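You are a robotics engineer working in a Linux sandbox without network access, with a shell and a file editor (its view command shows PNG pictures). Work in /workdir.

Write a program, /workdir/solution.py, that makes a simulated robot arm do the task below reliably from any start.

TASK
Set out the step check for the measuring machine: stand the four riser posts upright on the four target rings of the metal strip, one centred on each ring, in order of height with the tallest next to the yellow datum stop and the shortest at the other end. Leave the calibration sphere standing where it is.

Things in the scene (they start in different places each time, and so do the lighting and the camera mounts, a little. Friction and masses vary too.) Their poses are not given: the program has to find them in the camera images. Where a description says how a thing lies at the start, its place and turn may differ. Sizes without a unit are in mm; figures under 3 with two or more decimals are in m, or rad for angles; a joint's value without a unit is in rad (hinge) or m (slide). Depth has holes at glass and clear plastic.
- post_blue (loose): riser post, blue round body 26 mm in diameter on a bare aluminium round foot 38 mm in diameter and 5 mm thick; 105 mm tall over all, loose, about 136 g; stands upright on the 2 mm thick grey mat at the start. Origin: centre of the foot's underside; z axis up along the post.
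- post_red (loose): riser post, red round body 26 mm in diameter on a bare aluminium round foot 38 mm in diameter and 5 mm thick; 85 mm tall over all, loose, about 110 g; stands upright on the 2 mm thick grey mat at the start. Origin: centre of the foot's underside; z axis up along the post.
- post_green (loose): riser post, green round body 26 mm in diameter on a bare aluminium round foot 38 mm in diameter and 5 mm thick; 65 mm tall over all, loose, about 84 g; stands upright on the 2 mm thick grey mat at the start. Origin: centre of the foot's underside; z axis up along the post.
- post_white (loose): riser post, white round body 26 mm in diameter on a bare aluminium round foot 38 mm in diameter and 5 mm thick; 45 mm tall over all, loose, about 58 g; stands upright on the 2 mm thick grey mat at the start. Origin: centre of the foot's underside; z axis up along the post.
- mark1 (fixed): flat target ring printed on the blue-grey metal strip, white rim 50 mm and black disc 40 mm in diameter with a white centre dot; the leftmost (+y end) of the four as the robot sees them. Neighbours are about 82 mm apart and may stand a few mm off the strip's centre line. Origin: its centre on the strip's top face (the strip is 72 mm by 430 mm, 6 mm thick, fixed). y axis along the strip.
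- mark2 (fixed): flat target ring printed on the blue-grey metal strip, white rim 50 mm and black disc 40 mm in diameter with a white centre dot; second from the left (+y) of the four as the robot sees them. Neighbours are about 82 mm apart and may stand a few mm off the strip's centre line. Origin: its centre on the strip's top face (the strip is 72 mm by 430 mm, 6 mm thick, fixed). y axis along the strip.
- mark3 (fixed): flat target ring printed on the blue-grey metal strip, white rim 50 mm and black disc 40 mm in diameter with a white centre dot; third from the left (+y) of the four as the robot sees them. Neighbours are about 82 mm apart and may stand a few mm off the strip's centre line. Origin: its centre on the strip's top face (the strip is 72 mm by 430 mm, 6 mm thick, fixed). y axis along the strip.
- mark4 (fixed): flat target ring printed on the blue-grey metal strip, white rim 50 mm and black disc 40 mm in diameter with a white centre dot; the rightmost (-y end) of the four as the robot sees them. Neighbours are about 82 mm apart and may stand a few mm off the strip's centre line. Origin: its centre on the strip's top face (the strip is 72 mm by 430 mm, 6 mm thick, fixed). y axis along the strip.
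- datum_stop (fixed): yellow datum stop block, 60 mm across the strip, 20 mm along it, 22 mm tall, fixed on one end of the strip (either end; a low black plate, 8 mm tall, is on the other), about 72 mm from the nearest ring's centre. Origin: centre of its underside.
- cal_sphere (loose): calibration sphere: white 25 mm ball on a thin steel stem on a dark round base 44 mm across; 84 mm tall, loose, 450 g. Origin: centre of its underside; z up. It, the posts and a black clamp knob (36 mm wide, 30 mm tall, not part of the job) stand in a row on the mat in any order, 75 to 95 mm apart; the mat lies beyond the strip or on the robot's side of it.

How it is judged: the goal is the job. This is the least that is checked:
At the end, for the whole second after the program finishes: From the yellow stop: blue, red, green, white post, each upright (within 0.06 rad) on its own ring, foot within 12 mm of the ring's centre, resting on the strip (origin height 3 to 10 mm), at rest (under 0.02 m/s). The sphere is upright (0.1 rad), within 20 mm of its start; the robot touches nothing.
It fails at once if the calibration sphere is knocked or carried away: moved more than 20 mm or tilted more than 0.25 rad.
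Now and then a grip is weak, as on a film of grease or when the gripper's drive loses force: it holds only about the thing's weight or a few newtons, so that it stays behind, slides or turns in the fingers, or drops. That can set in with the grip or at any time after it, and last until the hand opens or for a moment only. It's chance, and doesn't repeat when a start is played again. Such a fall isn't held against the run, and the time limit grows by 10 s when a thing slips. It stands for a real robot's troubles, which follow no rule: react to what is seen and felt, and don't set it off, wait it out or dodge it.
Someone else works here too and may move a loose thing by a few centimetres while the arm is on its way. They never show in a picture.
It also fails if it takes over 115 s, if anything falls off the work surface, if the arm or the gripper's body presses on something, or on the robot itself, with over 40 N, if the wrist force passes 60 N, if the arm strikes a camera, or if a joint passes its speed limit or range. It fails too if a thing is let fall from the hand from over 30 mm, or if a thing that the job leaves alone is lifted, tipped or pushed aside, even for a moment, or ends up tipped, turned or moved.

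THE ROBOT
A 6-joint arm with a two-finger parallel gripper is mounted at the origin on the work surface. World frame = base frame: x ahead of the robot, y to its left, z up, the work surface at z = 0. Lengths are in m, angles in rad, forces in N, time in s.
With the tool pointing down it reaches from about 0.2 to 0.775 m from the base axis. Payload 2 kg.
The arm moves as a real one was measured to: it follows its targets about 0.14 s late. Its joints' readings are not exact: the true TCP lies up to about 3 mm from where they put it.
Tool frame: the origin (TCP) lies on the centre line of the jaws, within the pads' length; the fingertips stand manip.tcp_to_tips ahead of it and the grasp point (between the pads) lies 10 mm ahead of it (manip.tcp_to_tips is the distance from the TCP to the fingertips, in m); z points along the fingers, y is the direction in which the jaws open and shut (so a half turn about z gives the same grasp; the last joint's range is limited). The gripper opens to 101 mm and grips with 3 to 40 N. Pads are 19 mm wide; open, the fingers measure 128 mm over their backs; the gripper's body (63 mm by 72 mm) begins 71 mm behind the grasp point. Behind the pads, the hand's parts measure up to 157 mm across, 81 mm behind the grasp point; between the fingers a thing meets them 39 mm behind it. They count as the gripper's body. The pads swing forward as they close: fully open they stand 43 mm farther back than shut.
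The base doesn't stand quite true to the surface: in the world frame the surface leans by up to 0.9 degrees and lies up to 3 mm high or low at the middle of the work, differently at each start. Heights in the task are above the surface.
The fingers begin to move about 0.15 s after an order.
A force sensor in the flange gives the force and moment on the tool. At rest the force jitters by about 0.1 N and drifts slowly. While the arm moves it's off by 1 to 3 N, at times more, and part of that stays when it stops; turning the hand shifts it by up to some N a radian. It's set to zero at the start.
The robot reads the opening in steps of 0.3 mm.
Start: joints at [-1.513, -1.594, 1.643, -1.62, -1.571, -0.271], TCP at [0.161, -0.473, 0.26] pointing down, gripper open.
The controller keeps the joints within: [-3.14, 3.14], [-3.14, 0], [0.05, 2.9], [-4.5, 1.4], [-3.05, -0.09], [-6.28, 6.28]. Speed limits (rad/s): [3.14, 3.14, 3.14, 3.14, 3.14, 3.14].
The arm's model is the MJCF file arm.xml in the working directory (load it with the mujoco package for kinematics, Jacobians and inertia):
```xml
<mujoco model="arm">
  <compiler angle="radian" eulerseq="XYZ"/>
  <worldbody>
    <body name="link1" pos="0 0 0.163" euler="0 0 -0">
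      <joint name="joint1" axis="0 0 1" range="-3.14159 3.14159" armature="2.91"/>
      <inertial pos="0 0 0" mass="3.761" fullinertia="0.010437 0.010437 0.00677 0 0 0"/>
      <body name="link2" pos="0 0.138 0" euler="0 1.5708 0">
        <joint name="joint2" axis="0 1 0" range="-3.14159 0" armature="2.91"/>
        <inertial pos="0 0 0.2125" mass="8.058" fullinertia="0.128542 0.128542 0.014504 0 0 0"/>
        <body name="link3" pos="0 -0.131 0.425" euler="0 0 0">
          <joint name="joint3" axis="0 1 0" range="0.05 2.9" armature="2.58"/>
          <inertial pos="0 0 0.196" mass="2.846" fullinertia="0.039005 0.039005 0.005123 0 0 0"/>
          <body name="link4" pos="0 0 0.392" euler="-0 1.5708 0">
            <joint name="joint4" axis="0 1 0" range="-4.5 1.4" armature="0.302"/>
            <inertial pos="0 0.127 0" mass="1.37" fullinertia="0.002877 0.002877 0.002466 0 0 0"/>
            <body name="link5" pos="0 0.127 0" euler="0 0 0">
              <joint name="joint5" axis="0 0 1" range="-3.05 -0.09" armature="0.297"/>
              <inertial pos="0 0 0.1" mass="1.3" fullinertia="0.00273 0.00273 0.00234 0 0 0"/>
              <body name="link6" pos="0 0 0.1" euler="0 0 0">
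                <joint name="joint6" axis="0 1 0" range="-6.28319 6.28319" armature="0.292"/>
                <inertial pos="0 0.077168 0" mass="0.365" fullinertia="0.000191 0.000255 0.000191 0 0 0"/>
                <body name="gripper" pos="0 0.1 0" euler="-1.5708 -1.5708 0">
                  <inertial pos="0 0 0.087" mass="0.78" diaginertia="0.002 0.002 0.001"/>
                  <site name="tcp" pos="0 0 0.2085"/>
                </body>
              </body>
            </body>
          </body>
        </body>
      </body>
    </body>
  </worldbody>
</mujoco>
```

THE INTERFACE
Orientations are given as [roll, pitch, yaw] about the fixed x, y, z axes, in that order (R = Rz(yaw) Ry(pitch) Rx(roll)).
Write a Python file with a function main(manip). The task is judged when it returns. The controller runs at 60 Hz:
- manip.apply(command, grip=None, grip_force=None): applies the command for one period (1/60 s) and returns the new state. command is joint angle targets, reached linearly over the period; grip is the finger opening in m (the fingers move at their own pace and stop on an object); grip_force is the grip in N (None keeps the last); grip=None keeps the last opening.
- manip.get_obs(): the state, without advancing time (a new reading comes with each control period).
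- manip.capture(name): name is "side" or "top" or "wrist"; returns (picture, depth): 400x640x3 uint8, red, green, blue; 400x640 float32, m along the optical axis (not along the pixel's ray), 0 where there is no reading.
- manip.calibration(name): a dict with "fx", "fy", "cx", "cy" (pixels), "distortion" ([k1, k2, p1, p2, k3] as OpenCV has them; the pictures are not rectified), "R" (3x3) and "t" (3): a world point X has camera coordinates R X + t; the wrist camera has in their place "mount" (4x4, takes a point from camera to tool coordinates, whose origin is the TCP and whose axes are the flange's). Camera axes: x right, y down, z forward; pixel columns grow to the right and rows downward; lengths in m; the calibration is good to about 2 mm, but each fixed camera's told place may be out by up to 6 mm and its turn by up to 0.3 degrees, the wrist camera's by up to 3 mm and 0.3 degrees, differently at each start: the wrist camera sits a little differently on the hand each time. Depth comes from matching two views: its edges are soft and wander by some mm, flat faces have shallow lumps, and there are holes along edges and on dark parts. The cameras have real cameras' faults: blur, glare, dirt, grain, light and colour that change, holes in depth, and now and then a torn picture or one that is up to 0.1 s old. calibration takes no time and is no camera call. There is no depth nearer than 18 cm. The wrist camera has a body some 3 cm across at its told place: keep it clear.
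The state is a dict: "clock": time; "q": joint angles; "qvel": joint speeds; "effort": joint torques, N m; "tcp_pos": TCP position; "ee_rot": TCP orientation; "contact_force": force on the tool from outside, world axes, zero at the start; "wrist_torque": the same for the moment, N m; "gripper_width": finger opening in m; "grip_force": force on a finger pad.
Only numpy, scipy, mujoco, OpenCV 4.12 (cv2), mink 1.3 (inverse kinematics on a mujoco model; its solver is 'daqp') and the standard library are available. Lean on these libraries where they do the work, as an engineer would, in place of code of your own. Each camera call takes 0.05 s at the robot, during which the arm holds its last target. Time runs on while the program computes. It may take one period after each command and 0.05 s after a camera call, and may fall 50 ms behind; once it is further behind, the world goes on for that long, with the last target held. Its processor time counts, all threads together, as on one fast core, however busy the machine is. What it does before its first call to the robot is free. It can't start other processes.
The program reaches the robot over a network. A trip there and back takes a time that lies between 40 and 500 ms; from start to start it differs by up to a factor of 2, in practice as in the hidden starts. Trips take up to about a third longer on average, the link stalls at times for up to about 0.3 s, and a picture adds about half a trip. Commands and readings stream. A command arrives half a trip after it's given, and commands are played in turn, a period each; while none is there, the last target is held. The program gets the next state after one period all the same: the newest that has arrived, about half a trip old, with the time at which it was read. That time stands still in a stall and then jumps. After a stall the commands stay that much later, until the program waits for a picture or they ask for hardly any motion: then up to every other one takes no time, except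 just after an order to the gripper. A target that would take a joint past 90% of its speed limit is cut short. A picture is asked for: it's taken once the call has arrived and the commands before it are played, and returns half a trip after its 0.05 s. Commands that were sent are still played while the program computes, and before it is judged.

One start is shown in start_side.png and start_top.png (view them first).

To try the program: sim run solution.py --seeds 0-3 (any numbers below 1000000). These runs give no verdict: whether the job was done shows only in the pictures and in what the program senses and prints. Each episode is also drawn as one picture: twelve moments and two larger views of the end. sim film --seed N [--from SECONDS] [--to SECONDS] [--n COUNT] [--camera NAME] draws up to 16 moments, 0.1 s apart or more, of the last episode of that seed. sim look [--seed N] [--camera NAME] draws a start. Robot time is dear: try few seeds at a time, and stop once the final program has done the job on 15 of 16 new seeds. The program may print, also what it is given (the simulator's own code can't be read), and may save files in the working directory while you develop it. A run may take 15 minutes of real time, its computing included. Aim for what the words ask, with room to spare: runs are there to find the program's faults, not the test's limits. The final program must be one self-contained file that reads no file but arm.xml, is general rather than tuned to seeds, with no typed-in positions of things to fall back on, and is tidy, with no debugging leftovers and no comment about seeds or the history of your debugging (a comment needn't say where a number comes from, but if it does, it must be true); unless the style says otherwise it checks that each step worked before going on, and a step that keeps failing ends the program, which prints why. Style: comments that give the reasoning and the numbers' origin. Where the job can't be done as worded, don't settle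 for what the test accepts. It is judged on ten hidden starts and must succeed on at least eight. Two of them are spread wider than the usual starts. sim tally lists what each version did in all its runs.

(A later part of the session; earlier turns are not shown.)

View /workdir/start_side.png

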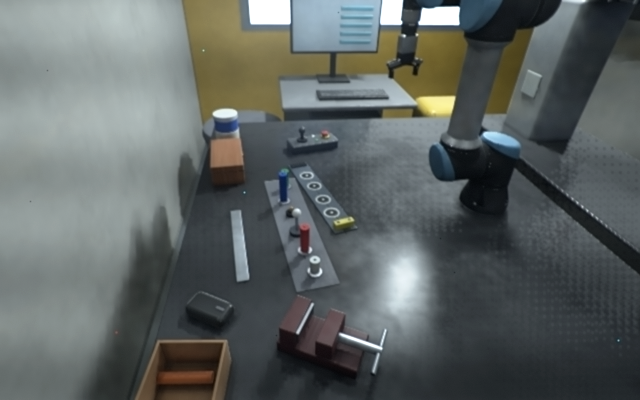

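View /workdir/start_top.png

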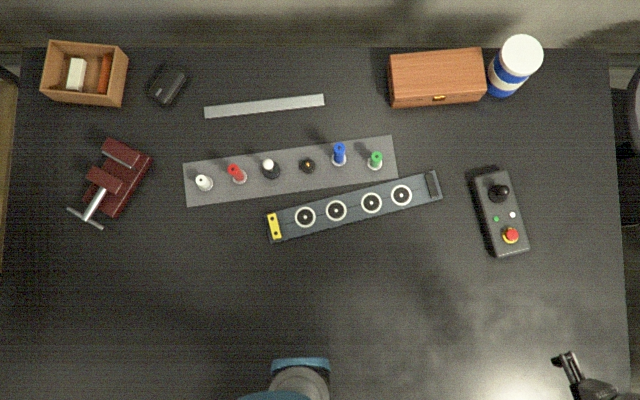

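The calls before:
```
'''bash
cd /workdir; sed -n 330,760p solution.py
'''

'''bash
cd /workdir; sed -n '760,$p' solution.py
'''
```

```text
        return self

    def project(self, points):
        """Pixel, depth and whether it's in the picture, for each point."""
        local = apply(np.linalg.inv(self.pose), points)
        pixels = cv2.projectPoints(local, np.zeros(3), np.zeros(3), self.camera.matrix,
                                   self.camera.distortion)[0][:, 0]
        # Far off the axis the distortion polynomial folds back into the picture.
        inside = (norm(local[:, :2]) < 1.15 * local[:, 2]) & np.all((pixels >= 0) & (pixels <= [639, 399]), 1)
        return pixels, local[:, 2], inside

    def plan_view(self, corner, size, step, z):
        """The picture redrawn on the level z: pixel (column, row) shows corner + step * (column, row)."""
        to_table = np.array([[step, 0, corner[0]], [0, step, corner[1]], [0, 0, z], [0, 0, 1]])
        to_camera = (np.linalg.inv(self.pose) @ to_table)[:3]
        maps = cv2.initUndistortRectifyMap(self.camera.matrix, self.camera.distortion, np.linalg.inv(to_camera),
                                           np.eye(3), tuple(int(n) for n in size), cv2.CV_32FC1)
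        return cv2.remap(self.rgb, *maps, cv2.INTER_LINEAR)

    def patch(self, centre, half, step):
        count = 2 * round(half / step) + 1
        return self.plan_view(centre[:2] - count // 2 * step, (count, count), step, centre[2])

    def surface(self):
        """Normal and one point of the work surface: the lowest large plane in the picture."""
        whole = cv2.erode(self.valid.astype(np.uint8), np.ones((9, 9), np.uint8))[::6, ::6] > 0
        points = cv2.blur(self.points, (9, 9))[::6, ::6][whole].astype(float)
        points = points[in_area(points) & (np.abs(points[:, 2]) < 0.025)]
        if len(points) < 300:
            raise Retry("too little of the surface is in the picture")
        middle = points.mean(0)
        terms = np.c_[points[:, :2] - middle[:2], np.ones(len(points))]
        keep = np.ones(len(points), bool)
        # The band closes from above, which sheds the strip and then the 2 mm mat.
        for band in [0.008, 0.004, 0.003, 0.002] + [0.002 if self.coarse else 0.0006] * 8:
            plane = np.linalg.lstsq(terms[keep], points[keep, 2], rcond=None)[0]
            above = points[:, 2] - terms @ plane
            keep = (above < band) & (above > -max(2 * band, 0.003))
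        return unit(np.r_[-plane[:2], 1]), np.r_[middle[:2], plane[2]]

    def colour_margins(self):
        """How surely each pixel has each post's colour; above 0 it counts.  Differences between channels
        survive a veil of glare better than ratios.  The surface is grey, so its colour is the light's."""
        ground = self.rgb[::8, ::8][np.abs(self.height[::8, ::8]) < 0.005]
        light = np.median(ground, 0) + 5 if len(ground) > 50 else np.ones(3, np.float32)
        r, g, b = cv2.split(self.rgb * np.clip(light.mean() / light, 0.85, 1.18))
        darkest, brightest = np.minimum(np.minimum(r, g), b), np.maximum(np.maximum(r, g), b)

        def lead(own, one, other):  # the second term keeps out mixed hues such as the stop's yellow
            return 0.95 * own - np.maximum(one, other) - np.abs(one - other) / 2 - 8
        return {"blue": lead(b, r, g), "red": lead(r, g, b), "green": lead(g, r, b),
                "white": np.minimum(darkest - 0.72 * brightest, darkest - 100)}

    def blobs(self, mask, least_area):
        """The points of each connected patch of the mask, with the area each one covers."""
        count, labels, stats, _ = cv2.connectedComponentsWithStats(mask.astype(np.uint8))
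        for i in range(1, count):
            left, top, width, height, pixels = stats[i]
            if pixels < 12:
                continue
            box = np.s_[top:top + height, left:left + width]
            inside = labels[box] == i
            areas = (self.depth[box][inside] / self.camera.matrix[0, 0]) ** 2
            if areas.sum() > least_area:
                yield self.points[box][inside].astype(float), areas


def in_area(points):
    return np.all((points[..., :2] > AREA[0]) & (points[..., :2] < AREA[1]), -1)


def match(picture, profile, radius, step):
    """Correlation of a plan view with a round pattern, whose brightness is profile(distance from centre)."""
    span = np.arange(-round(radius / step), round(radius / step) + 1) * step
    pattern = cv2.GaussianBlur(profile(np.hypot(*np.meshgrid(span, span))).astype(np.float32), (0, 0), 1.0)
    # Colour counts as brightness, so that a grey hole stands out on a shaded, coloured top as well.
    brightness = 1.5 * picture.max(2) - 0.5 * picture.min(2)
    grey = cv2.copyMakeBorder(brightness, *[len(span) // 2] * 4, cv2.BORDER_REPLICATE)
    return cv2.matchTemplate(grey, pattern, cv2.TM_CCOEFF_NORMED)


def ring_profile(r):
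    """Bright rim and centre dot, black disc, dull strip around."""
    return np.select([r < 0.004, r < DISC_R, r < RING_R], [1.0, 0.1, 1.0], 0.4)


def hole_profile(r):
    """The wrist pictures show a dark hole, about 9 mm across, in the middle of each post's top."""
    return r > 0.0045


def centre_on(view, guess, profile, radius, search, least_score):
    """Where the pattern lies within `search` of the guess, on the guess's level, or None."""
    step = 0.0005
    score = match(view.patch(guess, radius + search, step), profile, radius, step)
    edge = round(radius / step)
    score = score[edge:-edge, edge:-edge]
    row, column = np.unravel_index(score.argmax(), score.shape)
    if score[row, column] < least_score:
        return None
    return guess + step * np.array([column - len(score) // 2, row - len(score) // 2, 0])


def find_rings(view):
    """The four ring centres in a picture of the whole strip, beginning at the yellow stop."""
    step = 0.002
    picture = view.plan_view(AREA[0], (AREA[1] - AREA[0]) / step, step, STRIP_H)
    score = match(picture, ring_profile, RING_R + 0.002, step)
    rows, columns = np.nonzero((score == ndimage.maximum_filter(score, 21)) & (score > 0.4))
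    strongest = np.argsort(-score[rows, columns])[:12]
    spots = AREA[0] + step * np.c_[columns, rows][strongest]
    strength = score[rows, columns][strongest]
    best, rings = 0.0, None
    for first in spots:
        for last in spots[np.abs(norm(spots - first) - 3 * RING_PITCH) < 0.03]:
            misses, four = cKDTree(spots).query(np.linspace(first, last, 4))
            if misses.max() < 0.025 and strength[four].sum() > best:
                best, rings = strength[four].sum(), np.c_[spots[four], np.full(4, STRIP_H)]
    if rings is None:
        raise Retry("no row of four rings in the picture")
    rings = np.array([centre_on(view, ring, ring_profile, RING_R + 0.002, 0.003, -1) for ring in rings])

    def yellowness(end, other):
        centre = end + STOP_OFFSET * unit(end - other) + STOP_H * UP
        r, g, b = np.moveaxis(view.patch(centre, 0.016, step), 2, 0)
        return np.percentile(np.minimum(r, g) - b, 80)
    lead = yellowness(rings[0], rings[3]) - yellowness(rings[3], rings[0])
    if abs(lead) < 25:
        raise Retry("can't tell which end has the yellow stop")
    return rings if lead > 0 else rings[::-1]


def find_standing(view, name, colour):
    """Every lone disc of a post's size at the height of this post's top, as (post, colour margin).
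    Shape comes first because glare can bleach the top; the sides then still show the colour."""
    disc = np.pi * BODY_R ** 2
    level = np.abs(view.height - LENGTH[name] - STRIP_H / 2) < 0.012
    raised = view.height > 0.012
    all_points, margins = view.points[raised], colour[raised]
    # Colour parts the top from neighbours that touch it in the picture, where it can be had.
    for points, areas in [*view.blobs(level & (colour > 0), 0.3 * disc), *view.blobs(level, 0.3 * disc)]:
        z = np.median(points[points[:, 2] > np.percentile(points[:, 2], 80) - 0.003, 2])
        lid = points[:, 2] > z - (0.008 if view.coarse else 0.003)
        top = np.r_[points[lid, :2].mean(0), z]
        if not (in_area(top) and abs(z - LENGTH[name] - MAT_H) < 0.009 and 0.3 * disc < areas[lid].sum() < 2.0 * disc
                and np.percentile(norm(points[lid] - top), 90) < BODY_R + 0.005):
            continue
        # A taller post goes on above this level, and a push button has its box around it.
        apart = norm(all_points[:, :2] - top[:2])
        own = apart < BODY_R + 0.003
        boxed = (np.abs(apart - 0.03) < 0.006) & (all_points[:, 2] > 0.025)
        box_area = (view.depth[raised][boxed] ** 2).sum() / view.camera.matrix[0, 0] ** 2
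        if np.mean(all_points[own, 2] > z + 0.01) > 0.1 or box_area > 0.4 * 2 * np.pi * 0.03 * 0.012:
            continue
        # Depth edges wander by some mm; the hole's outline in the picture doesn't.  Where glare hides
        # the hole, the disc's middle will do if it's whole and flat, which the sphere's ball is not.
        hole = None if view.coarse else centre_on(view, top, hole_profile, 0.008, 0.006, 0.7)
        whole = areas[lid].sum() > 0.8 * disc and view.project(top + 0.025 * np.r_[np.eye(3), -np.eye(3)])[2].all()
        if hole is not None or view.coarse or whole:
            foot = (top if hole is None else hole) - LENGTH[name] * UP
            yield Post(name, foot, UP), np.percentile(margins[own], 80)


def find_lying(view, name, colour):
    """Every place where the post's shape, fallen over, fits the depth points around a patch of its colour."""
    length = LENGTH[name]
    side = 2 * BODY_R * (length - FOOT_H)
    raised = view.points[view.height > 0.012].astype(float)
    for points, areas in view.blobs((colour > 0) & (view.height > 0.012), 0.4 * side):
        middle = np.r_[points[:, :2].mean(0), np.median(points[:, 2]) - 0.8 * BODY_R]
        if not in_area(middle) or areas.sum() > 2.2 * side or middle[2] > 0.04:
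            continue
        # The foot isn't coloured, so take in all that touches the patch.
        near = raised[norm(raised - middle) < length / 2 + 0.03]
        near = near[cKDTree(points).query(near, distance_upper_bound=0.013)[0] < 0.013]
        near = near[::1 + len(near) // 500]

        def model(p):
            axis = np.array([np.cos(p[3]) * np.cos(p[4]), np.sin(p[3]) * np.cos(p[4]), np.sin(p[4])])
            return Post(name, p[:3] - length / 2 * axis, axis)
        # Resting on the rims of foot and top, it slopes down towards the top.
        slope = -np.arctan((FOOT_R - BODY_R) / (length - FOOT_H))
        guesses = [np.r_[middle, heading, slope] for heading in np.arange(24) * np.pi / 12]
        guesses.sort(key=lambda p: np.abs(model(p).distance(near)).mean())
        starts = [guesses[0] + [0, 0, 0, turn, 0] for turn in np.arange(4) * np.pi / 2]
        fit = min((optimize.least_squares(lambda p: model(p).distance(near), p, loss="soft_l1", f_scale=0.001,
                                          x_scale=[1, 1, 1, 30, 30], max_nfev=20) for p in starts),
                  key=lambda result: result.cost)
        post = model(fit.x)
        if np.median(np.abs(fit.fun)) < (0.003 if view.coarse else 0.0015) and abs(post.axis[2]) < 0.5:
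            yield post


def find_held(view, tool, expected):
    """The post's pose in the tool frame, or None if it can't be made out.  The pads leave it three freedoms:
    sliding along x and z, and turning about y.  The depth points on its free end give the line it lies on;
    how far along that line it has slid shows best in the hole in its top, where that is in sight."""
    from_table = np.linalg.inv(tool)
    points = apply(from_table, view.points[(view.height > 0.011) & (view.depth < 0.32)].astype(float))
    fingers = (np.abs(points[:, 0]) < 0.016) & (points[:, 2] < TIPS + 0.003)
    points = points[(np.abs(points[:, 1]) < FOOT_R - 0.004) & ~fingers & (expected.distance(points) < 0.035)]
    if len(points) < 100:
        return None
    points = points[::1 + len(points) // 400]
    eye = view.pose[:3, 3]
    hole = None
    if tool[2, 2] < -0.9:
        hole = centre_on(view, apply(tool, expected.top), hole_profile, 0.008, 0.014, 0.7)

    def model(p):
        turn = Rotation.from_rotvec([0, p[2], 0]).as_matrix()
        return Post(expected.name, turn @ expected.foot + [p[0], 0, p[1]], turn @ expected.axis)

    def misfit(p):
        post = model(p)
        off_ray = 0 if hole is None else np.cross(apply(tool, post.top) - eye, unit(hole - eye)) @ tool[:3, 1]
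        # The hole counts as a third of the points.  The weak pull towards the expected pose
        # decides only what the picture leaves open.
        return np.r_[post.distance(points), np.full(len(points) // 3, off_ray), 0.2 * p[:2], 0.004 * p[2]]
    fit = min((optimize.least_squares(misfit, [0, slid, 0], loss="soft_l1", f_scale=0.0007,
                                      x_scale=[1, 1, 30], max_nfev=25) for slid in (0, 0.012)),
              key=lambda result: result.cost)
    return model(fit.x) if np.median(np.abs(fit.fun[:len(points)])) < 0.0015 else None


class Scene:
    """What is known: the rings, the posts, and a cloud of points on everything else."""

    def __init__(self, rings):
        self.rings = dict(zip(LENGTH, rings))
        self.posts = {}
        self.cloud = np.zeros((0, 3))

    def locate(self, view, names, wanted):
        """Note and return those of the named posts that the picture shows.  The wanted one is
        looked for everywhere and lying down too."""
        colours, seen = view.colour_margins(), {}
        for name in names:
            standing = list(find_standing(view, name, colours[name]))
            if name not in self.posts:  # at first sight all four stand, so the best colour is the one
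                if standing:
                    seen[name] = max(standing, key=lambda entry: entry[1])[0]
                continue
            expected = self.posts[name].foot
            found = [post for post, margin in standing if margin > 0]
            if name != wanted:  # far off, it's more likely a look-alike
                found = [post for post in found if norm(post.foot - expected) < 0.08]
            elif not any(norm(post.foot - expected) < 0.08 for post in found):
                found += find_lying(view, name, colours[name])
            if found:
                seen[name] = min(found, key=lambda post: norm(post.foot - expected))
        self.posts.update(seen)
        return seen

    def update(self, view, wanted=None):
        """Take in all that a picture shows; returns the posts seen."""
        seen = self.locate(view, LENGTH, wanted)

        # Forget the points that this picture sees through: what stood there has been moved.
        if len(self.cloud):
            pixels, depth, inside = view.project(self.cloud)
            columns, rows = np.round(pixels[inside]).astype(int).T
            gone = np.zeros(len(self.cloud), bool)
            gone[inside] = cv2.erode(view.depth, np.ones((3, 3)))[rows, columns] > depth[inside] + 0.01
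            self.cloud = self.cloud[~gone]
        # Soft depth edges leave points in mid-air, and nearer than 0.2 m are only the fingertips.
        steep = cv2.morphologyEx(view.depth, cv2.MORPH_GRADIENT, np.ones((3, 3))) > (0.02 if view.coarse else 0.006)
        fresh = view.points[(view.height > MAT_H + 0.005) & (view.height < 0.25) & (view.depth > 0.2) & ~steep]
        fresh = fresh[in_area(fresh) & (fresh[:, 2] > self.ground(fresh) + (0.014 if view.coarse else 0.005))]
        cloud = np.vstack([fresh, self.cloud])
        voxels = np.floor(cloud / 0.004).astype(np.int64) @ [1, 1000, 1000000]
        cloud = cloud[np.unique(voxels, return_index=True)[1]]
        for post in self.posts.values():
            cloud = cloud[post.distance(cloud) > 0.012]
        self.cloud = cloud
        return seen

    def obstacles(self, but, near=None, within=0.2):
        """Points on everything but the named post; optionally only those near a place, and filled in
        down to the surface, since the cameras see mostly the tops of things."""
        points = np.vstack([self.cloud] + [post.outline() for post in self.posts.values() if post.name != but])
        if near is None:
            return points
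        points = points[norm(points[:, :2] - near[:2]) < within]
        points = np.vstack([points - drop * UP for drop in np.arange(0, 0.12, 0.02)])
        return points[points[:, 2] > 0]

    def off_ring(self, name):
        """How far the post's foot is from its ring's centre; infinite unless it stands at strip height."""
        post, ring = self.posts[name], self.rings[name]
        standing = post.upright and abs(post.foot[2] - ring[2]) < 0.004
        return norm(post.foot[:2] - ring[:2]) if standing else np.inf

    def in_the_way(self, name):
        """The other posts that stand or lie on this one's ring."""
        return [post.name for post in self.posts.values() if post.name != name
                and norm(post.outline()[:, :2] - self.rings[name][:2]).min() < FOOT_R + 0.01]

    def strip_frame(self):
        """Middle of the strip and the direction along it."""
        rings = np.array(list(self.rings.values()))
        return rings.mean(0), unit(rings[3] - rings[0])

    def beyond_strip(self, points):
        """How far each point lies outside the strip's outline; negative inside."""
        middle, along = self.strip_frame()
        local = np.abs((points[..., :2] - middle[:2]) @ np.c_[along, np.cross(UP, along)][:2])
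        return (local - [STRIP_HALF_LENGTH, STRIP_HALF_WIDTH]).max(-1)

    def ground(self, points):
        """Height of what lies under each point, erring high: the strip, or else the mat."""
        return np.where(self.beyond_strip(points) < 0.01, STRIP_H, MAT_H)

    def free_spots(self, post, room):
        """Places off the strip, in easy reach and with `room` around them; the nearest to the post first."""
        spots = np.mgrid[0.3:0.66:0.03, -0.36:0.37:0.03].reshape(2, -1).T
        roomy = cKDTree(self.obstacles(post.name)[:, :2]).query(spots)[0] > room
        spots = spots[roomy & (self.beyond_strip(spots) > room - 0.025) & (np.abs(norm(spots) - 0.52) < 0.14)]
        spots = spots[np.argsort(norm(spots - post.foot[:2]))]
        return np.c_[spots, np.full(len(spots), MAT_H / 2)]  # halfway between bare surface and mat


# ============================== Planning ==============================

def choose_yaws(scene, post, goal, current):
    """Hand turns for gripping and for letting go that keep the fingers away from the neighbours."""
    yaws = current + np.radians(np.arange(-90, 91, 15))
    gaps = []
    for foot, width in ((post.foot, OPEN), (goal, NARROW)):
        points = scene.obstacles(post.name, foot)
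        z = foot[2] + post.length - GRIP_DEPTH
        gaps.append(np.array([hand_gap(pointing_down(foot, z, yaw), width, points) for yaw in yaws]))
    # Air counts up to 30 mm; beyond that, less turning is better, above all with the post in hand.
    turn = half_turns_off(yaws[None] - yaws[:, None])
    score = (np.minimum(gaps[0], 0.03)[:, None] + np.minimum(gaps[1], 0.03)[None]
             - 0.008 * np.abs(turn) - 0.003 * np.abs(yaws - current)[:, None])
    i, j = np.unravel_index(score.argmax(), score.shape)
    if min(gaps[0][i], gaps[1][j]) < MIN_GAP:
        raise Retry("no room for the fingers")
    return yaws[i], yaws[i] + turn[i, j]


def grid_route(cost, start, goal):
    """The cheapest chain of cells between two cells, or None; cells of infinite cost are closed."""
    index = np.arange(cost.size).reshape(cost.shape)
    pairs = [(index[:, :-1], index[:, 1:], 1), (index[:-1], index[1:], 1),
             (index[:-1, :-1], index[1:, 1:], 2 ** 0.5), (index[:-1, 1:], index[1:, :-1], 2 ** 0.5)]
    a, b = (np.concatenate([pair[k].ravel() for pair in pairs]) for k in (0, 1))
    weight = np.concatenate([np.full(p.size, w) for p, _, w in pairs]) * (cost.flat[a] + cost.flat[b]) / 2
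    passable = np.isfinite(weight)
    graph = sparse.csr_matrix((weight[passable], (a[passable], b[passable])), shape=(cost.size, cost.size))
    total, previous = dijkstra(graph, directed=False, indices=index[start], return_predecessors=True)
    chain = [index[goal]]
    if np.isinf(total[chain[0]]):
        return None
    while chain[-1] != index[start]:
        chain.append(previous[chain[-1]])
    return np.transpose(np.unravel_index(chain[::-1], cost.shape))


def carry_route(scene, held, start, goal, yaws):
    """Tool poses that take a held post from above the start to above the goal, at the lowest level
    that has a way through."""
    cell, reach = 0.005, 24
    shape = tuple(np.round((AREA[1] - AREA[0]) / cell).astype(int) + 1)

    def cells(points):
        return tuple(np.round((points[..., :2] - AREA[0]) / cell).astype(int).T)
    points = scene.obstacles(held.name)
    points = points[in_area(points)]
    heights = np.zeros(shape, np.float32)
    np.maximum.at(heights, cells(points), points[:, 2])
    # Keep within reach, and cross the strip's edge rather than follow it: a post that lands on it topples.
    places = AREA[0] + cell * np.moveaxis(np.indices(shape), 0, -1)
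    toll = (1 + 20.0 * ((norm(places) < REACH[0]) | (norm(places) > REACH[1]))
            + 2.0 * (np.abs(scene.beyond_strip(places) - 0.008) < 0.014))

    # Each part is (its underside above the foot, the offsets at which an obstacle would meet it).
    offsets = cell * (np.moveaxis(np.indices((2 * reach + 1,) * 2), 0, -1) - reach)
    turned = np.array([offsets @ pointing_down([0, 0], 0, yaw)[:2, :2] for yaw in np.linspace(*yaws, 5)])
    tcp_above_foot = held.foot[2] + FOOT_R * abs(held.axis[0])
    parts = [(0.0, (norm(turned - held.foot[:2]) <= FOOT_R + cell / 2).any(0))]
    for low, high in hand_boxes(2 * BODY_R):
        covered = np.all((turned > low[:2] - cell / 2) & (turned < high[:2] + cell / 2), -1).any(0)
        parts.append((tcp_above_foot - high[2], covered))
    least_level = np.max([cv2.dilate(heights, footprint.astype(np.uint8)) - underside
                          for underside, footprint in parts], 0)

    for level in CARRY_HEIGHT + np.array([0, 0.025, 0.05, 0.075, 0.1]):
        gap = cell * ndimage.distance_transform_edt(least_level < level - 0.012)
        # Under 10 mm of air is closed; up to 35 mm costs extra, which keeps to the middle of lanes.
        cost = toll + 12 * np.clip(1 - gap / 0.035, 0, 1) ** 2
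        chain = grid_route(np.where(gap < 0.01, np.inf, cost), cells(start), cells(goal))
        if chain is not None:
            line = ndimage.gaussian_filter1d(AREA[0] + cell * chain, 1.5, axis=0, mode="nearest")
            line = np.vstack([start[:2], line[3:-3:3], goal[:2]])
            route = [pointing_down(xy, level + tcp_above_foot, yaw)
                     for xy, yaw in zip(line, np.linspace(*yaws, len(line)))]
            return route + [at_height(route[-1], CARRY_HEIGHT + tcp_above_foot)]
    raise Retry("no way through to the goal")


def landing_pose(tool, held, goal, turn=0.0):
    """The tool pose that stands the held post upright at the goal: the nearest, or that turned about the vertical."""
    rotation = Rotation.from_rotvec(turn * UP).as_matrix() @ turn_onto(tool[:3, :3] @ held.axis, UP) @ tool[:3, :3]
    return pose(rotation, goal - rotation @ held.foot)


def lying_grasp(scene, post, from_top, dip, side):
    """A grasp of a lying post `from_top` short of its top end, the hand leaning over that end and pointing
    `dip` below the level; `side` picks one of the two half turns."""
    heading = unit(post.axis * [1, 1, 0])
    z, y = -np.cos(dip) * heading - np.sin(dip) * UP, side * np.cross(UP, heading)
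    grasp = pose(np.c_[np.cross(y, z), y, z], post.top - from_top * post.axis - GRASP_POINT * z)
    # The pads' lowest corners go as far below the post's axis as the ground allows.
    corners = apply(grasp, np.array([[a, b, tips_ahead(2 * BODY_R)] for a in (-0.01, 0.01) for b in (-0.03, 0, 0.03)]))
    grasp[2, 3] += max(0, (scene.ground(corners) + 0.003 - corners[:, 2]).max())
    return grasp


def over_and_down(tool):
    return [(at_height(tool, TURN_HEIGHT), FREE_SPEED), (tool, FREE_SPEED)]


def plan_standing_up(scene, arm, post):
    """A grasp, a free spot and the landing pose there, or None if there is no room.  The hand leans, so that
    after the quarter turn that stands the post up it leans the other way instead of lying on the surface."""
    everything = scene.obstacles(post.name)
    nearby = scene.obstacles(post.name, post.top, 0.3)
    # Towards the centre of mass, but no further than leaves the top end short of the hand's palm.
    from_top = min(0.35 * post.length, 0.03)
```

```text
    from_top = min(0.35 * post.length, 0.03)
    # The first side has the camera low at the start and high at the end, with the held post in its sight.
    for side in (-1, 1):
        for dip in np.radians([45, 55, 65, 75]):
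            grasp = lying_grasp(scene, post, from_top, dip, side)
            if leaning_gap(grasp, NARROW, nearby) < 2 * MIN_GAP or not arm.can_lean(over_and_down(grasp), everything):
                continue
            held = post.moved(np.linalg.inv(grasp))
            for spot in scene.free_spots(post, 0.075)[:9:3]:
                around = scene.obstacles(post.name, spot, 0.3)
                for turn in np.radians([0, 45, -45, 90, -90, 135, -135]):
                    landing = landing_pose(grasp, held, spot, turn)
                    if leaning_gap(landing, NARROW, around) > 3 * MIN_GAP and arm.can_lean(
                            over_and_down(grasp)[:1] + over_and_down(landing), everything):
                        return grasp, spot, landing
    return None


def plan_lifting_out(scene, arm, post):
    """For a lying post that is hemmed in: a grasp from straight above, and the pose that lays the post
    down where there is room to stand it up."""
    nearby = scene.obstacles(post.name, post.top, 0.3)
    heading = unit(post.axis * [1, 1, 0])
    side = 1 if lying_grasp(scene, post, 0, np.pi / 2, 1)[:3, 1] @ arm.tool[:3, 1] > 0 else -1
    # Anywhere the pads are clear of the foot; the nearer the middle the better, given 12 mm of air.
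    grasps = [lying_grasp(scene, post, from_top, np.pi / 2, side)
              for from_top in sorted(np.arange(0.012, post.length - 0.018, 0.006), key=lambda d: abs(d - post.length / 2))]
    grasp = max(grasps, key=lambda grasp: min(hand_gap(grasp, TIGHT, nearby), 0.012))
    if hand_gap(grasp, TIGHT, nearby) < MIN_GAP / 2:
        raise Retry("no room for the fingers")
    held = post.moved(np.linalg.inv(grasp))
    slope = np.arctan((FOOT_R - BODY_R) / (post.length - FOOT_H))
    for spot in scene.free_spots(post, 0.11)[:9:3]:
        for turn in np.radians([0, 90, -90, 170]):
            spin = Rotation.from_rotvec(turn * UP).as_matrix()
            axis = np.cos(slope) * spin @ heading - np.sin(slope) * UP
            laid = Post(post.name, spot + FOOT_R * UP - post.length / 2 * axis * [1, 1, 0], axis)
            if plan_standing_up(scene, arm, laid):
                rotation = turn_onto(spin @ post.axis, axis) @ spin @ grasp[:3, :3]
                return grasp, laid, pose(rotation, laid.foot - rotation @ held.foot)
    raise Retry("nowhere to lay it down")


# ============================== The job ==============================

class Job:
    def __init__(self, manip):
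        self.manip = manip
        self.arm = Arm(manip)
        self.top, self.wrist = Camera(manip, "top"), Camera(manip, "wrist")
        self.home = self.arm.tool  # here the arm is out of the top camera's way
        self.scene = None
        self.tries, self.placings = Counter(), Counter()

    def say(self, text):
        print(f"{self.arm.state['clock']:5.1f} s  {text}")

    def capture(self, camera):
        """A picture of the arm at rest.  It is taken only once all commands sent are played, so the
        readings after it are up to date too, however slow the link is."""
        self.arm.hold(SETTLE)
        picture = self.manip.capture(camera.name)
        self.arm.state = self.manip.get_obs()
        return picture

    def look(self, camera):
        rgb, depth = self.capture(camera)
        carrier = self.arm.base_pose(self.arm.q) if camera is self.wrist else np.eye(4)
        return View(camera, rgb, depth, carrier).place(self.arm.table_from_base)

    def upward_force(self):
        """The force at rest; only differences count, as the sensor's zero wanders."""
        self.capture(self.wrist)
        return self.arm.state["contact_force"][2]

    def repeat(self, step):
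        """Run a step of the survey again if it fails, as it can in glare or on a torn picture."""
        for attempt in range(5):
            try:
                return step(attempt)
            except Retry as why:
                reason = why
                self.say(f"again: {why}")
        raise GiveUp(reason)

    def travel(self, end):
        """Take the empty hand up, across above everything on the way, and down to the pose."""
        start = self.arm.tool
        line = np.linspace(start[:2, 3], end[:2, 3], 30)
        points = self.scene.obstacles(None)
        beneath = points[cKDTree(line).query(points[:, :2], distance_upper_bound=0.08)[0] < 0.08, 2]
        level = max(TRAVEL_HEIGHT, beneath.max(initial=0) + 0.04)
        self.arm.move((at_height(start, max(level, start[2, 3])), FREE_SPEED / 2),
                      (at_height(end, max(level, end[2, 3])), FREE_SPEED), (end, FREE_SPEED / 2))

    def nearest_yaw(self, yaw):
        """Of the turns that give the same grasp, the nearest that doesn't wind the last joint up."""
        now = yaw_of(self.arm.tool)
        turn = half_turns_off(yaw - now)
        if abs(self.arm.q[5] - turn) > 4.0:
            turn += np.pi * np.sign(self.arm.q[5])
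        return now + turn

    def half_turn(self):
        """Turn the hand about its axis, the way that unwinds the last joint."""
        tool, quarter = self.arm.tool, np.copysign(np.pi / 2, self.arm.q[5])
        self.arm.move(*[(pointing_down(tool[:2, 3], tool[2, 3], yaw_of(tool) + k * quarter), FREE_SPEED)
                        for k in (1, 2)])

    def overview(self, xy):
        """The wrist camera's pose for taking in the strip, with the picture's long side along it."""
        _, along = self.scene.strip_frame()
        return pointing_down(xy, SURVEY_HEIGHT, self.nearest_yaw(np.arctan2(along[1], along[0]) + np.pi / 2))

    # ---- Survey ----

    def level_on(self, normal, point):
        """Shift and tilt the table frame so that this plane becomes z = 0."""
        rotation = turn_onto(normal, UP)
        change = pose(rotation, np.r_[point[:2], 0] - rotation @ point)
        self.arm.table_from_base = change @ self.arm.table_from_base

    def rough_survey(self, attempt):
        if attempt < 3:
            view = self.look(self.top)
        else:  # the top camera is dazzled, so the wrist camera looks from as high as the arm reaches well
            above = pointing_down([0.58, 0.1 * (attempt - 3.5)], 0.42, 0.0)
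            self.arm.move((at_height(self.arm.tool, 0.42), FREE_SPEED), (above, FREE_SPEED))
            view = self.look(self.wrist)
        self.level_on(*view.surface())
        self.scene = Scene(find_rings(view.place(self.arm.table_from_base)))
        missing = set(LENGTH) - set(self.scene.update(view))
        if missing:
            raise Retry(f"the picture doesn't show: {', '.join(sorted(missing))}")

    def fine_survey(self, attempt):
        """Half a turn of the hand reverses the mount's error, so the mean of two pictures is true,
        and half their difference is the error."""
        scene, arm = self.scene, self.arm
        middle, along = scene.strip_frame()
        across = np.cross(UP, along)
        row = np.mean([post.foot for post in scene.posts.values()], 0)
        # Towards the posts, to see them too; each new attempt from elsewhere, which moves the glare.
        first = self.overview(middle + across * np.clip((row - middle) @ across / 2, -0.05, 0.05)
                              + along * 0.03 * attempt * (-1) ** attempt)
        self.travel(first)
        views = [self.look(self.wrist)]
        self.half_turn()
        views.append(self.look(self.wrist))

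        normals, points = zip(*[view.surface() for view in views])
        normal = unit(normals[0] + normals[1])
        if norm(normals[0] - normal) > 0.015:  # the task sheet allows 0.3 degrees
            raise Retry("the wrist pictures disagree about the surface")
        to_tool = first[:3, :3].T
        self.wrist.mount[:3, :3] = turn_onto(to_tool @ normals[0], to_tool @ normal) @ self.wrist.mount[:3, :3]
        rough_frame = arm.table_from_base
        self.level_on(normal, np.mean(points, 0))

        rough = np.array(list(scene.rings.values()))
        found = np.full((2, 4, 3), np.nan)
        for i, view in enumerate(views):
            view.place(arm.table_from_base)
            for j, ring in enumerate(rough):
                centre = centre_on(view, ring, ring_profile, RING_R + 0.002, 0.028, 0.6)
                if centre is not None:
                    found[i, j] = centre
        errors = (found[0] - found[1]) / 2
        errors = errors[np.isfinite(errors[:, 0])]
        known = np.isfinite(found[..., 0]).any(0)
        if len(errors) < 2 or known.sum() < 3:
            raise Retry("the wrist pictures show too few rings")
        error = np.median(errors, 0)
        if norm(errors - error).max() > 0.002 or norm(error) > 0.01:
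            raise Retry("the wrist pictures disagree about the rings")
        self.wrist.mount[:3, 3] -= to_tool @ error
        fine = np.nanmean([found[0, known] - error, found[1, known] + error], 0)

        # A twist about the tool's axis (about 0.03 rad was measured) turns both pictures alike, so it
        # takes the top camera, which has the strip's direction to 0.3 degrees, to show it.
        twist = Rotation.align_vectors(np.vstack([rough[known] - rough[known].mean(0), UP]),
                                       np.vstack([fine - fine.mean(0), UP]))[0].as_matrix()
        self.wrist.mount = pose(to_tool @ twist @ to_tool.T, np.zeros(3)) @ self.wrist.mount
        fine = first[:3, 3] + (fine - first[:3, 3]) @ twist.T

        # The rings also show how far out the rough survey was.
        shift = pose(np.eye(3), (fine - rough[known]).mean(0))
        rings = apply(shift, rough)
        rings[known] = fine
        scene.rings = dict(zip(LENGTH, rings))
        self.top.mount = np.linalg.inv(arm.table_from_base) @ shift @ rough_frame @ self.top.mount
        scene.cloud = apply(shift, scene.cloud)
        scene.posts = {name: post.moved(shift) for name, post in scene.posts.items()}
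        for view in views:
            scene.update(view.place(arm.table_from_base))
        self.say(f"calibrated {(error*1000).round(1)} {((errors-error)*1000).round(1).tolist()} {normals[0]-normal} {shift[:3,3]} twist {twist[1,0]:.4f} {rings.round(4).tolist()}") #DBG

    # ---- Handling ----

    def see(self, name):
        """The post as the wrist camera sees it from where it is, or None; a bad picture is taken again."""
        for _ in range(2):
            post = self.scene.update(self.look(self.wrist), name).get(name)
            if post:
                return post
        return None

    def search(self, name):
        """Find a post that isn't where it should be: from higher up, or else with the top camera."""
        self.travel(self.overview(self.scene.posts[name].foot))
        if self.see(name):
            return
        self.half_turn()  # the fingers hide one side
        if self.see(name):
            return
        self.travel(self.home)
        if not any(self.scene.locate(self.look(self.top), [name], name) for _ in range(3)):
            raise GiveUp(f"the {name} post is nowhere to be seen")

    def holding(self):
        return abs(self.arm.width - 2 * BODY_R) < 0.004

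    def grip(self):
        arm, opening = self.arm, self.arm.width
        arm.order_fingers(0.0)
        arm.wait_for(lambda: arm.state["grip_force"] > GRIP_FORCE / 2 or arm.width < 2 * BODY_R + 0.001)
        arm.hold(0.1)
        if not self.holding():
            self.let_go(opening)
            raise Retry("the fingers didn't close on the post")

    def let_go(self, opening=NARROW):
        arm = self.arm
        arm.order_fingers(opening)
        if not arm.wait_for(lambda: arm.width > opening - 0.004):
            raise GiveUp("the fingers don't open")

    def rise(self):
        """Take the empty hand straight up, slowly while the fingers are beside the post."""
        if self.holding():
            raise GiveUp("a post is stuck in the hand")
        tool = self.arm.tool
        self.arm.move((at_height(tool, tool[2, 3] + 0.03), NEAR_SPEED),
                      (at_height(tool, max(tool[2, 3] + 0.03, TRAVEL_HEIGHT)), FREE_SPEED / 2))
        self.arm.order_fingers(OPEN)

    def lost(self, name, reading):
        """Note that the post is somewhere under where the hand was at this reading, and break the step off."""
        place = apply(self.arm.table_from_base, reading["tcp_pos"])
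        self.scene.posts[name] = Post(name, place * [1, 1, 0], UP)
        raise Retry("it slipped out of the fingers")

    def carry(self, name, poses, speed=CARRY_SPEED):
        reading = self.arm.move(*[(tool, speed) for tool in poses], alarm=lambda: not self.holding())
        if reading:
            self.lost(name, reading)

    def check_hold(self, held):
        """The post's pose in the tool frame: `held` itself unless the picture shows that it has shifted."""
        for _ in range(2):
            view, tool = self.look(self.wrist), self.arm.tool
            if not self.holding():
                self.lost(held.name, self.arm.state)
            seen = find_held(view, tool, held)
            if seen:
                self.say(f"held {((seen.foot-held.foot)*1000).round(1)} {(seen.axis-held.axis).round(3)} F {self.arm.state['grip_force']:.1f}") #DBG
                # The fit scatters by about 0.5 mm and 0.03 rad.
                return seen if norm(seen.foot - held.foot) > 0.002 or norm(seen.axis - held.axis) > 0.08 else held
        return held

    def lower_and_let_go(self, landing, slack=0.0):
        """Lower the held post to the pose where it should land, feel that it has, and let go.
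        `slack` is how much higher in the hand it could be than was thought."""
        arm, z = self.arm, landing[2, 3]
        free = arm.state["contact_force"][2]
        arm.move((at_height(landing, arm.tool[2, 3]), NEAR_SPEED), (at_height(landing, z + 0.004), NEAR_SPEED),
                 (landing, TOUCH_SPEED), ramp=0.25)
        # On in steps, because the force is known only a round trip later; the arm gives about 1 mm
        # under 18 N.  A weak grip feels nothing, so the search ends where the ground must be.
        for below in [0.001, 0.002, 0.003, *np.arange(0.0045, 0.005 + slack, 0.004)]:
            force = self.upward_force() - free
            self.say(f"next {below} force {force:.1f} grip {arm.state['grip_force']:.1f}") #DBG
            if force > 3.0 or not self.holding():
                break
            arm.move((at_height(landing, z - below), TOUCH_SPEED), ramp=0.1)
        self.let_go()
        self.rise()

    def set_down(self, gripped, held, goal):
        """Stand the post on the goal; it was gripped in one pose and was last seen held in the other."""
        self.lower_and_let_go(landing_pose(self.arm.tool, held, goal), max(0, held.top[2] - gripped.top[2]))
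        self.scene.posts[held.name] = Post(held.name, goal, UP)

    def approach(self, name, goal):
        """Come down over a standing post, looking again until two pictures agree on where it is."""
        post, yaw = self.scene.posts[name], yaw_of(self.arm.tool)
        yaws = choose_yaws(self.scene, post, goal, yaw)
        self.travel(pointing_down(post.foot, TRAVEL_HEIGHT, self.nearest_yaw(yaws[0])))
        close = False
        for _ in range(5):
            before, post = post, self.see(name)
            if post is None or not post.upright:
                raise Retry("it doesn't stand where it did")
            self.say(f"saw {name} {post.foot.round(4)} moved {(1000*(post.foot-before.foot)).round(1)}") #DBG
            yaw = yaw_of(self.arm.tool)
            yaws = choose_yaws(self.scene, post, goal, yaw)
            steady = norm(post.foot - before.foot) < 0.005 and abs(yaws[0] - yaw) < 0.3
            if close and steady:
                return post, yaws
            # From 35 mm above it the top is still beyond the depth camera's nearest 18 cm.
            hover = pointing_down(post.foot, post.top[2] + 0.035, yaws[0])
            if steady:
                self.arm.move((hover, FREE_SPEED / 2))
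            else:
                self.travel(hover)
            close = True
        raise Retry("it doesn't keep still")

    def move_post(self, name, goal):
        """Take a standing post to the goal."""
        arm = self.arm
        post, yaws = self.approach(name, goal)
        if norm(post.foot - goal) < CENTRED:
            return
        grasp = pointing_down(post.foot, post.top[2] - GRIP_DEPTH, yaws[0])
        gripped = post.moved(np.linalg.inv(grasp))
        route = carry_route(self.scene, gripped, post.foot, goal, yaws)
        arm.knots([(tool, CARRY_SPEED) for tool in route])  # any lack of reach shows before the post is lifted
        arm.move((at_height(grasp, post.top[2] + 0.025), NEAR_SPEED), (grasp, NEAR_SPEED), ramp=0.3)
        self.grip()
        self.carry(name, [at_height(grasp, CARRY_HEIGHT + gripped.foot[2])], NEAR_SPEED)
        held = self.check_hold(gripped)
        try:
            if held.top[2] - gripped.top[2] > 0.008:  # a third of the pads' hold is gone already
                raise Retry("it slid in the fingers")
            if held is not gripped:
                route = carry_route(self.scene, held, post.foot, goal, yaws)
        except Retry:
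            self.set_down(gripped, held, post.foot)
            raise
        self.say(f"level {route[0][2,3]-post.length+GRIP_DEPTH:.3f} n {len(route)} yaws {np.degrees(yaws).round()}") #DBG
        self.carry(name, route)
        self.set_down(gripped, self.check_hold(held), goal)
        if not self.see(name):
            raise Retry("it isn't where it was set down")

    def stand_up(self, name):
        """Stand a fallen post on a free spot nearby or, if it's hemmed in, lay it there first."""
        arm, scene = self.arm, self.scene
        post = scene.posts[name]
        # The hand stays 50 mm short of the post, which brings the camera over it.
        yaw = self.nearest_yaw(np.arctan2(post.axis[1], post.axis[0]) + np.pi / 2)
        middle = (post.foot + post.top) / 2
        self.travel(pointing_down(middle[:2] - 0.05 * np.array([np.cos(yaw), np.sin(yaw)]), TRAVEL_HEIGHT, yaw))
        post = self.see(name)
        for _ in range(8):
            before, post = post, self.see(name)
            if not (before and post) or post.upright:
                raise Retry("it doesn't lie where it did")
            self.say(f"lying {post.foot.round(4)} {post.axis.round(3)}") #DBG
            if max(norm(post.foot - before.foot), norm(post.top - before.top)) < 0.003:
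                break
        else:
            raise Retry("it keeps rolling")
        plan = plan_standing_up(scene, arm, post)
        grasp, outcome, landing = plan or plan_lifting_out(scene, arm, post)
        arm.order_fingers(NARROW if plan else TIGHT)
        # Only a leaning hand needs height to turn in.
        level = TURN_HEIGHT if plan else TRAVEL_HEIGHT
        arm.move((at_height(arm.tool, level), FREE_SPEED), (at_height(grasp, level), FREE_SPEED),
                 (at_height(grasp, grasp[2, 3] + 0.04), FREE_SPEED / 2), (grasp, NEAR_SPEED / 2))
        self.grip()
        self.carry(name, [at_height(grasp, level), at_height(landing, level),
                          at_height(landing, landing[2, 3] + CARRY_HEIGHT)])
        if plan:
            gripped = post.moved(np.linalg.inv(grasp))
            self.set_down(gripped, self.check_hold(gripped), outcome)
            self.say(f"{name} stood up again")
        else:
            self.capture(self.wrist)  # brings the force reading up to date
            self.lower_and_let_go(landing)
            scene.posts[name] = outcome
            self.say(f"{name} laid in the open")

    # ---- The whole ----

    def unfinished(self):
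        """Posts still to be set, the shortest first: its grip brings the hand lowest, so it should go
        while the strip is empty."""
        def good(name):
            fussy = self.placings[name] < 2 and self.arm.state["clock"] < TIME_LIMIT - 40
            return self.scene.off_ring(name) < (CENTRED if fussy else ACCEPTABLE)
        return [name for name in reversed(LENGTH) if not good(name)]

    def work_on(self, names):
        """One step: a post goes to its ring, is stood up, or is taken off another's ring."""
        scene = self.scene
        ready = [name for name in names if not (scene.posts[name].upright and scene.in_the_way(name))]
        # One that keeps failing waits for the others, which may be what hems it in.
        name = min(ready, key=lambda name: self.tries[name] // 4) if ready else scene.in_the_way(names[0])[0]
        self.tries[name] += 1
        if self.tries[name] > MAX_TRIES:
            raise GiveUp(f"the {name} post still isn't on its ring after {MAX_TRIES} tries")
        try:
            if not scene.posts[name].upright:
                self.stand_up(name)
            elif ready:
                self.move_post(name, scene.rings[name])
                self.placings[name] += 1
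                self.say(f"{name} set, {1000 * scene.off_ring(name):.1f} mm off its ring's centre")
            else:
                spots = scene.free_spots(scene.posts[name], 0.075)
                if len(spots) == 0:
                    raise GiveUp(f"the {name} post is in the way and there is nowhere to put it")
                self.move_post(name, spots[0])
                self.say(f"{name} moved out of the way")
        except Retry as why:
            self.say(f"{name}: {why}")
            self.rise()
            self.search(name)

    def inspect(self):
        """Look at all four at once, since one may have been moved after it was set."""
        self.travel(self.overview(self.scene.strip_frame()[0]))
        unseen = set(LENGTH) - set(self.scene.update(self.look(self.wrist)))
        for name in unseen:
            if not self.see(name):
                self.search(name)

    def run(self):
        self.repeat(self.rough_survey)
        self.repeat(self.fine_survey)
        self.arm.order_fingers(OPEN)
        while self.unfinished():
            self.work_on(self.unfinished())
            if not self.unfinished():
                self.inspect()
        self.say("done; off centre: " + ", ".join(f"{name} {1000 * self.scene.off_ring(name):.1f} mm"
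                                                  for name in LENGTH))


def main(manip):
    try:
        Job(manip).run()
    except (GiveUp, Retry) as why:
        print(f"Stopped, the job isn't done: {why}")
```

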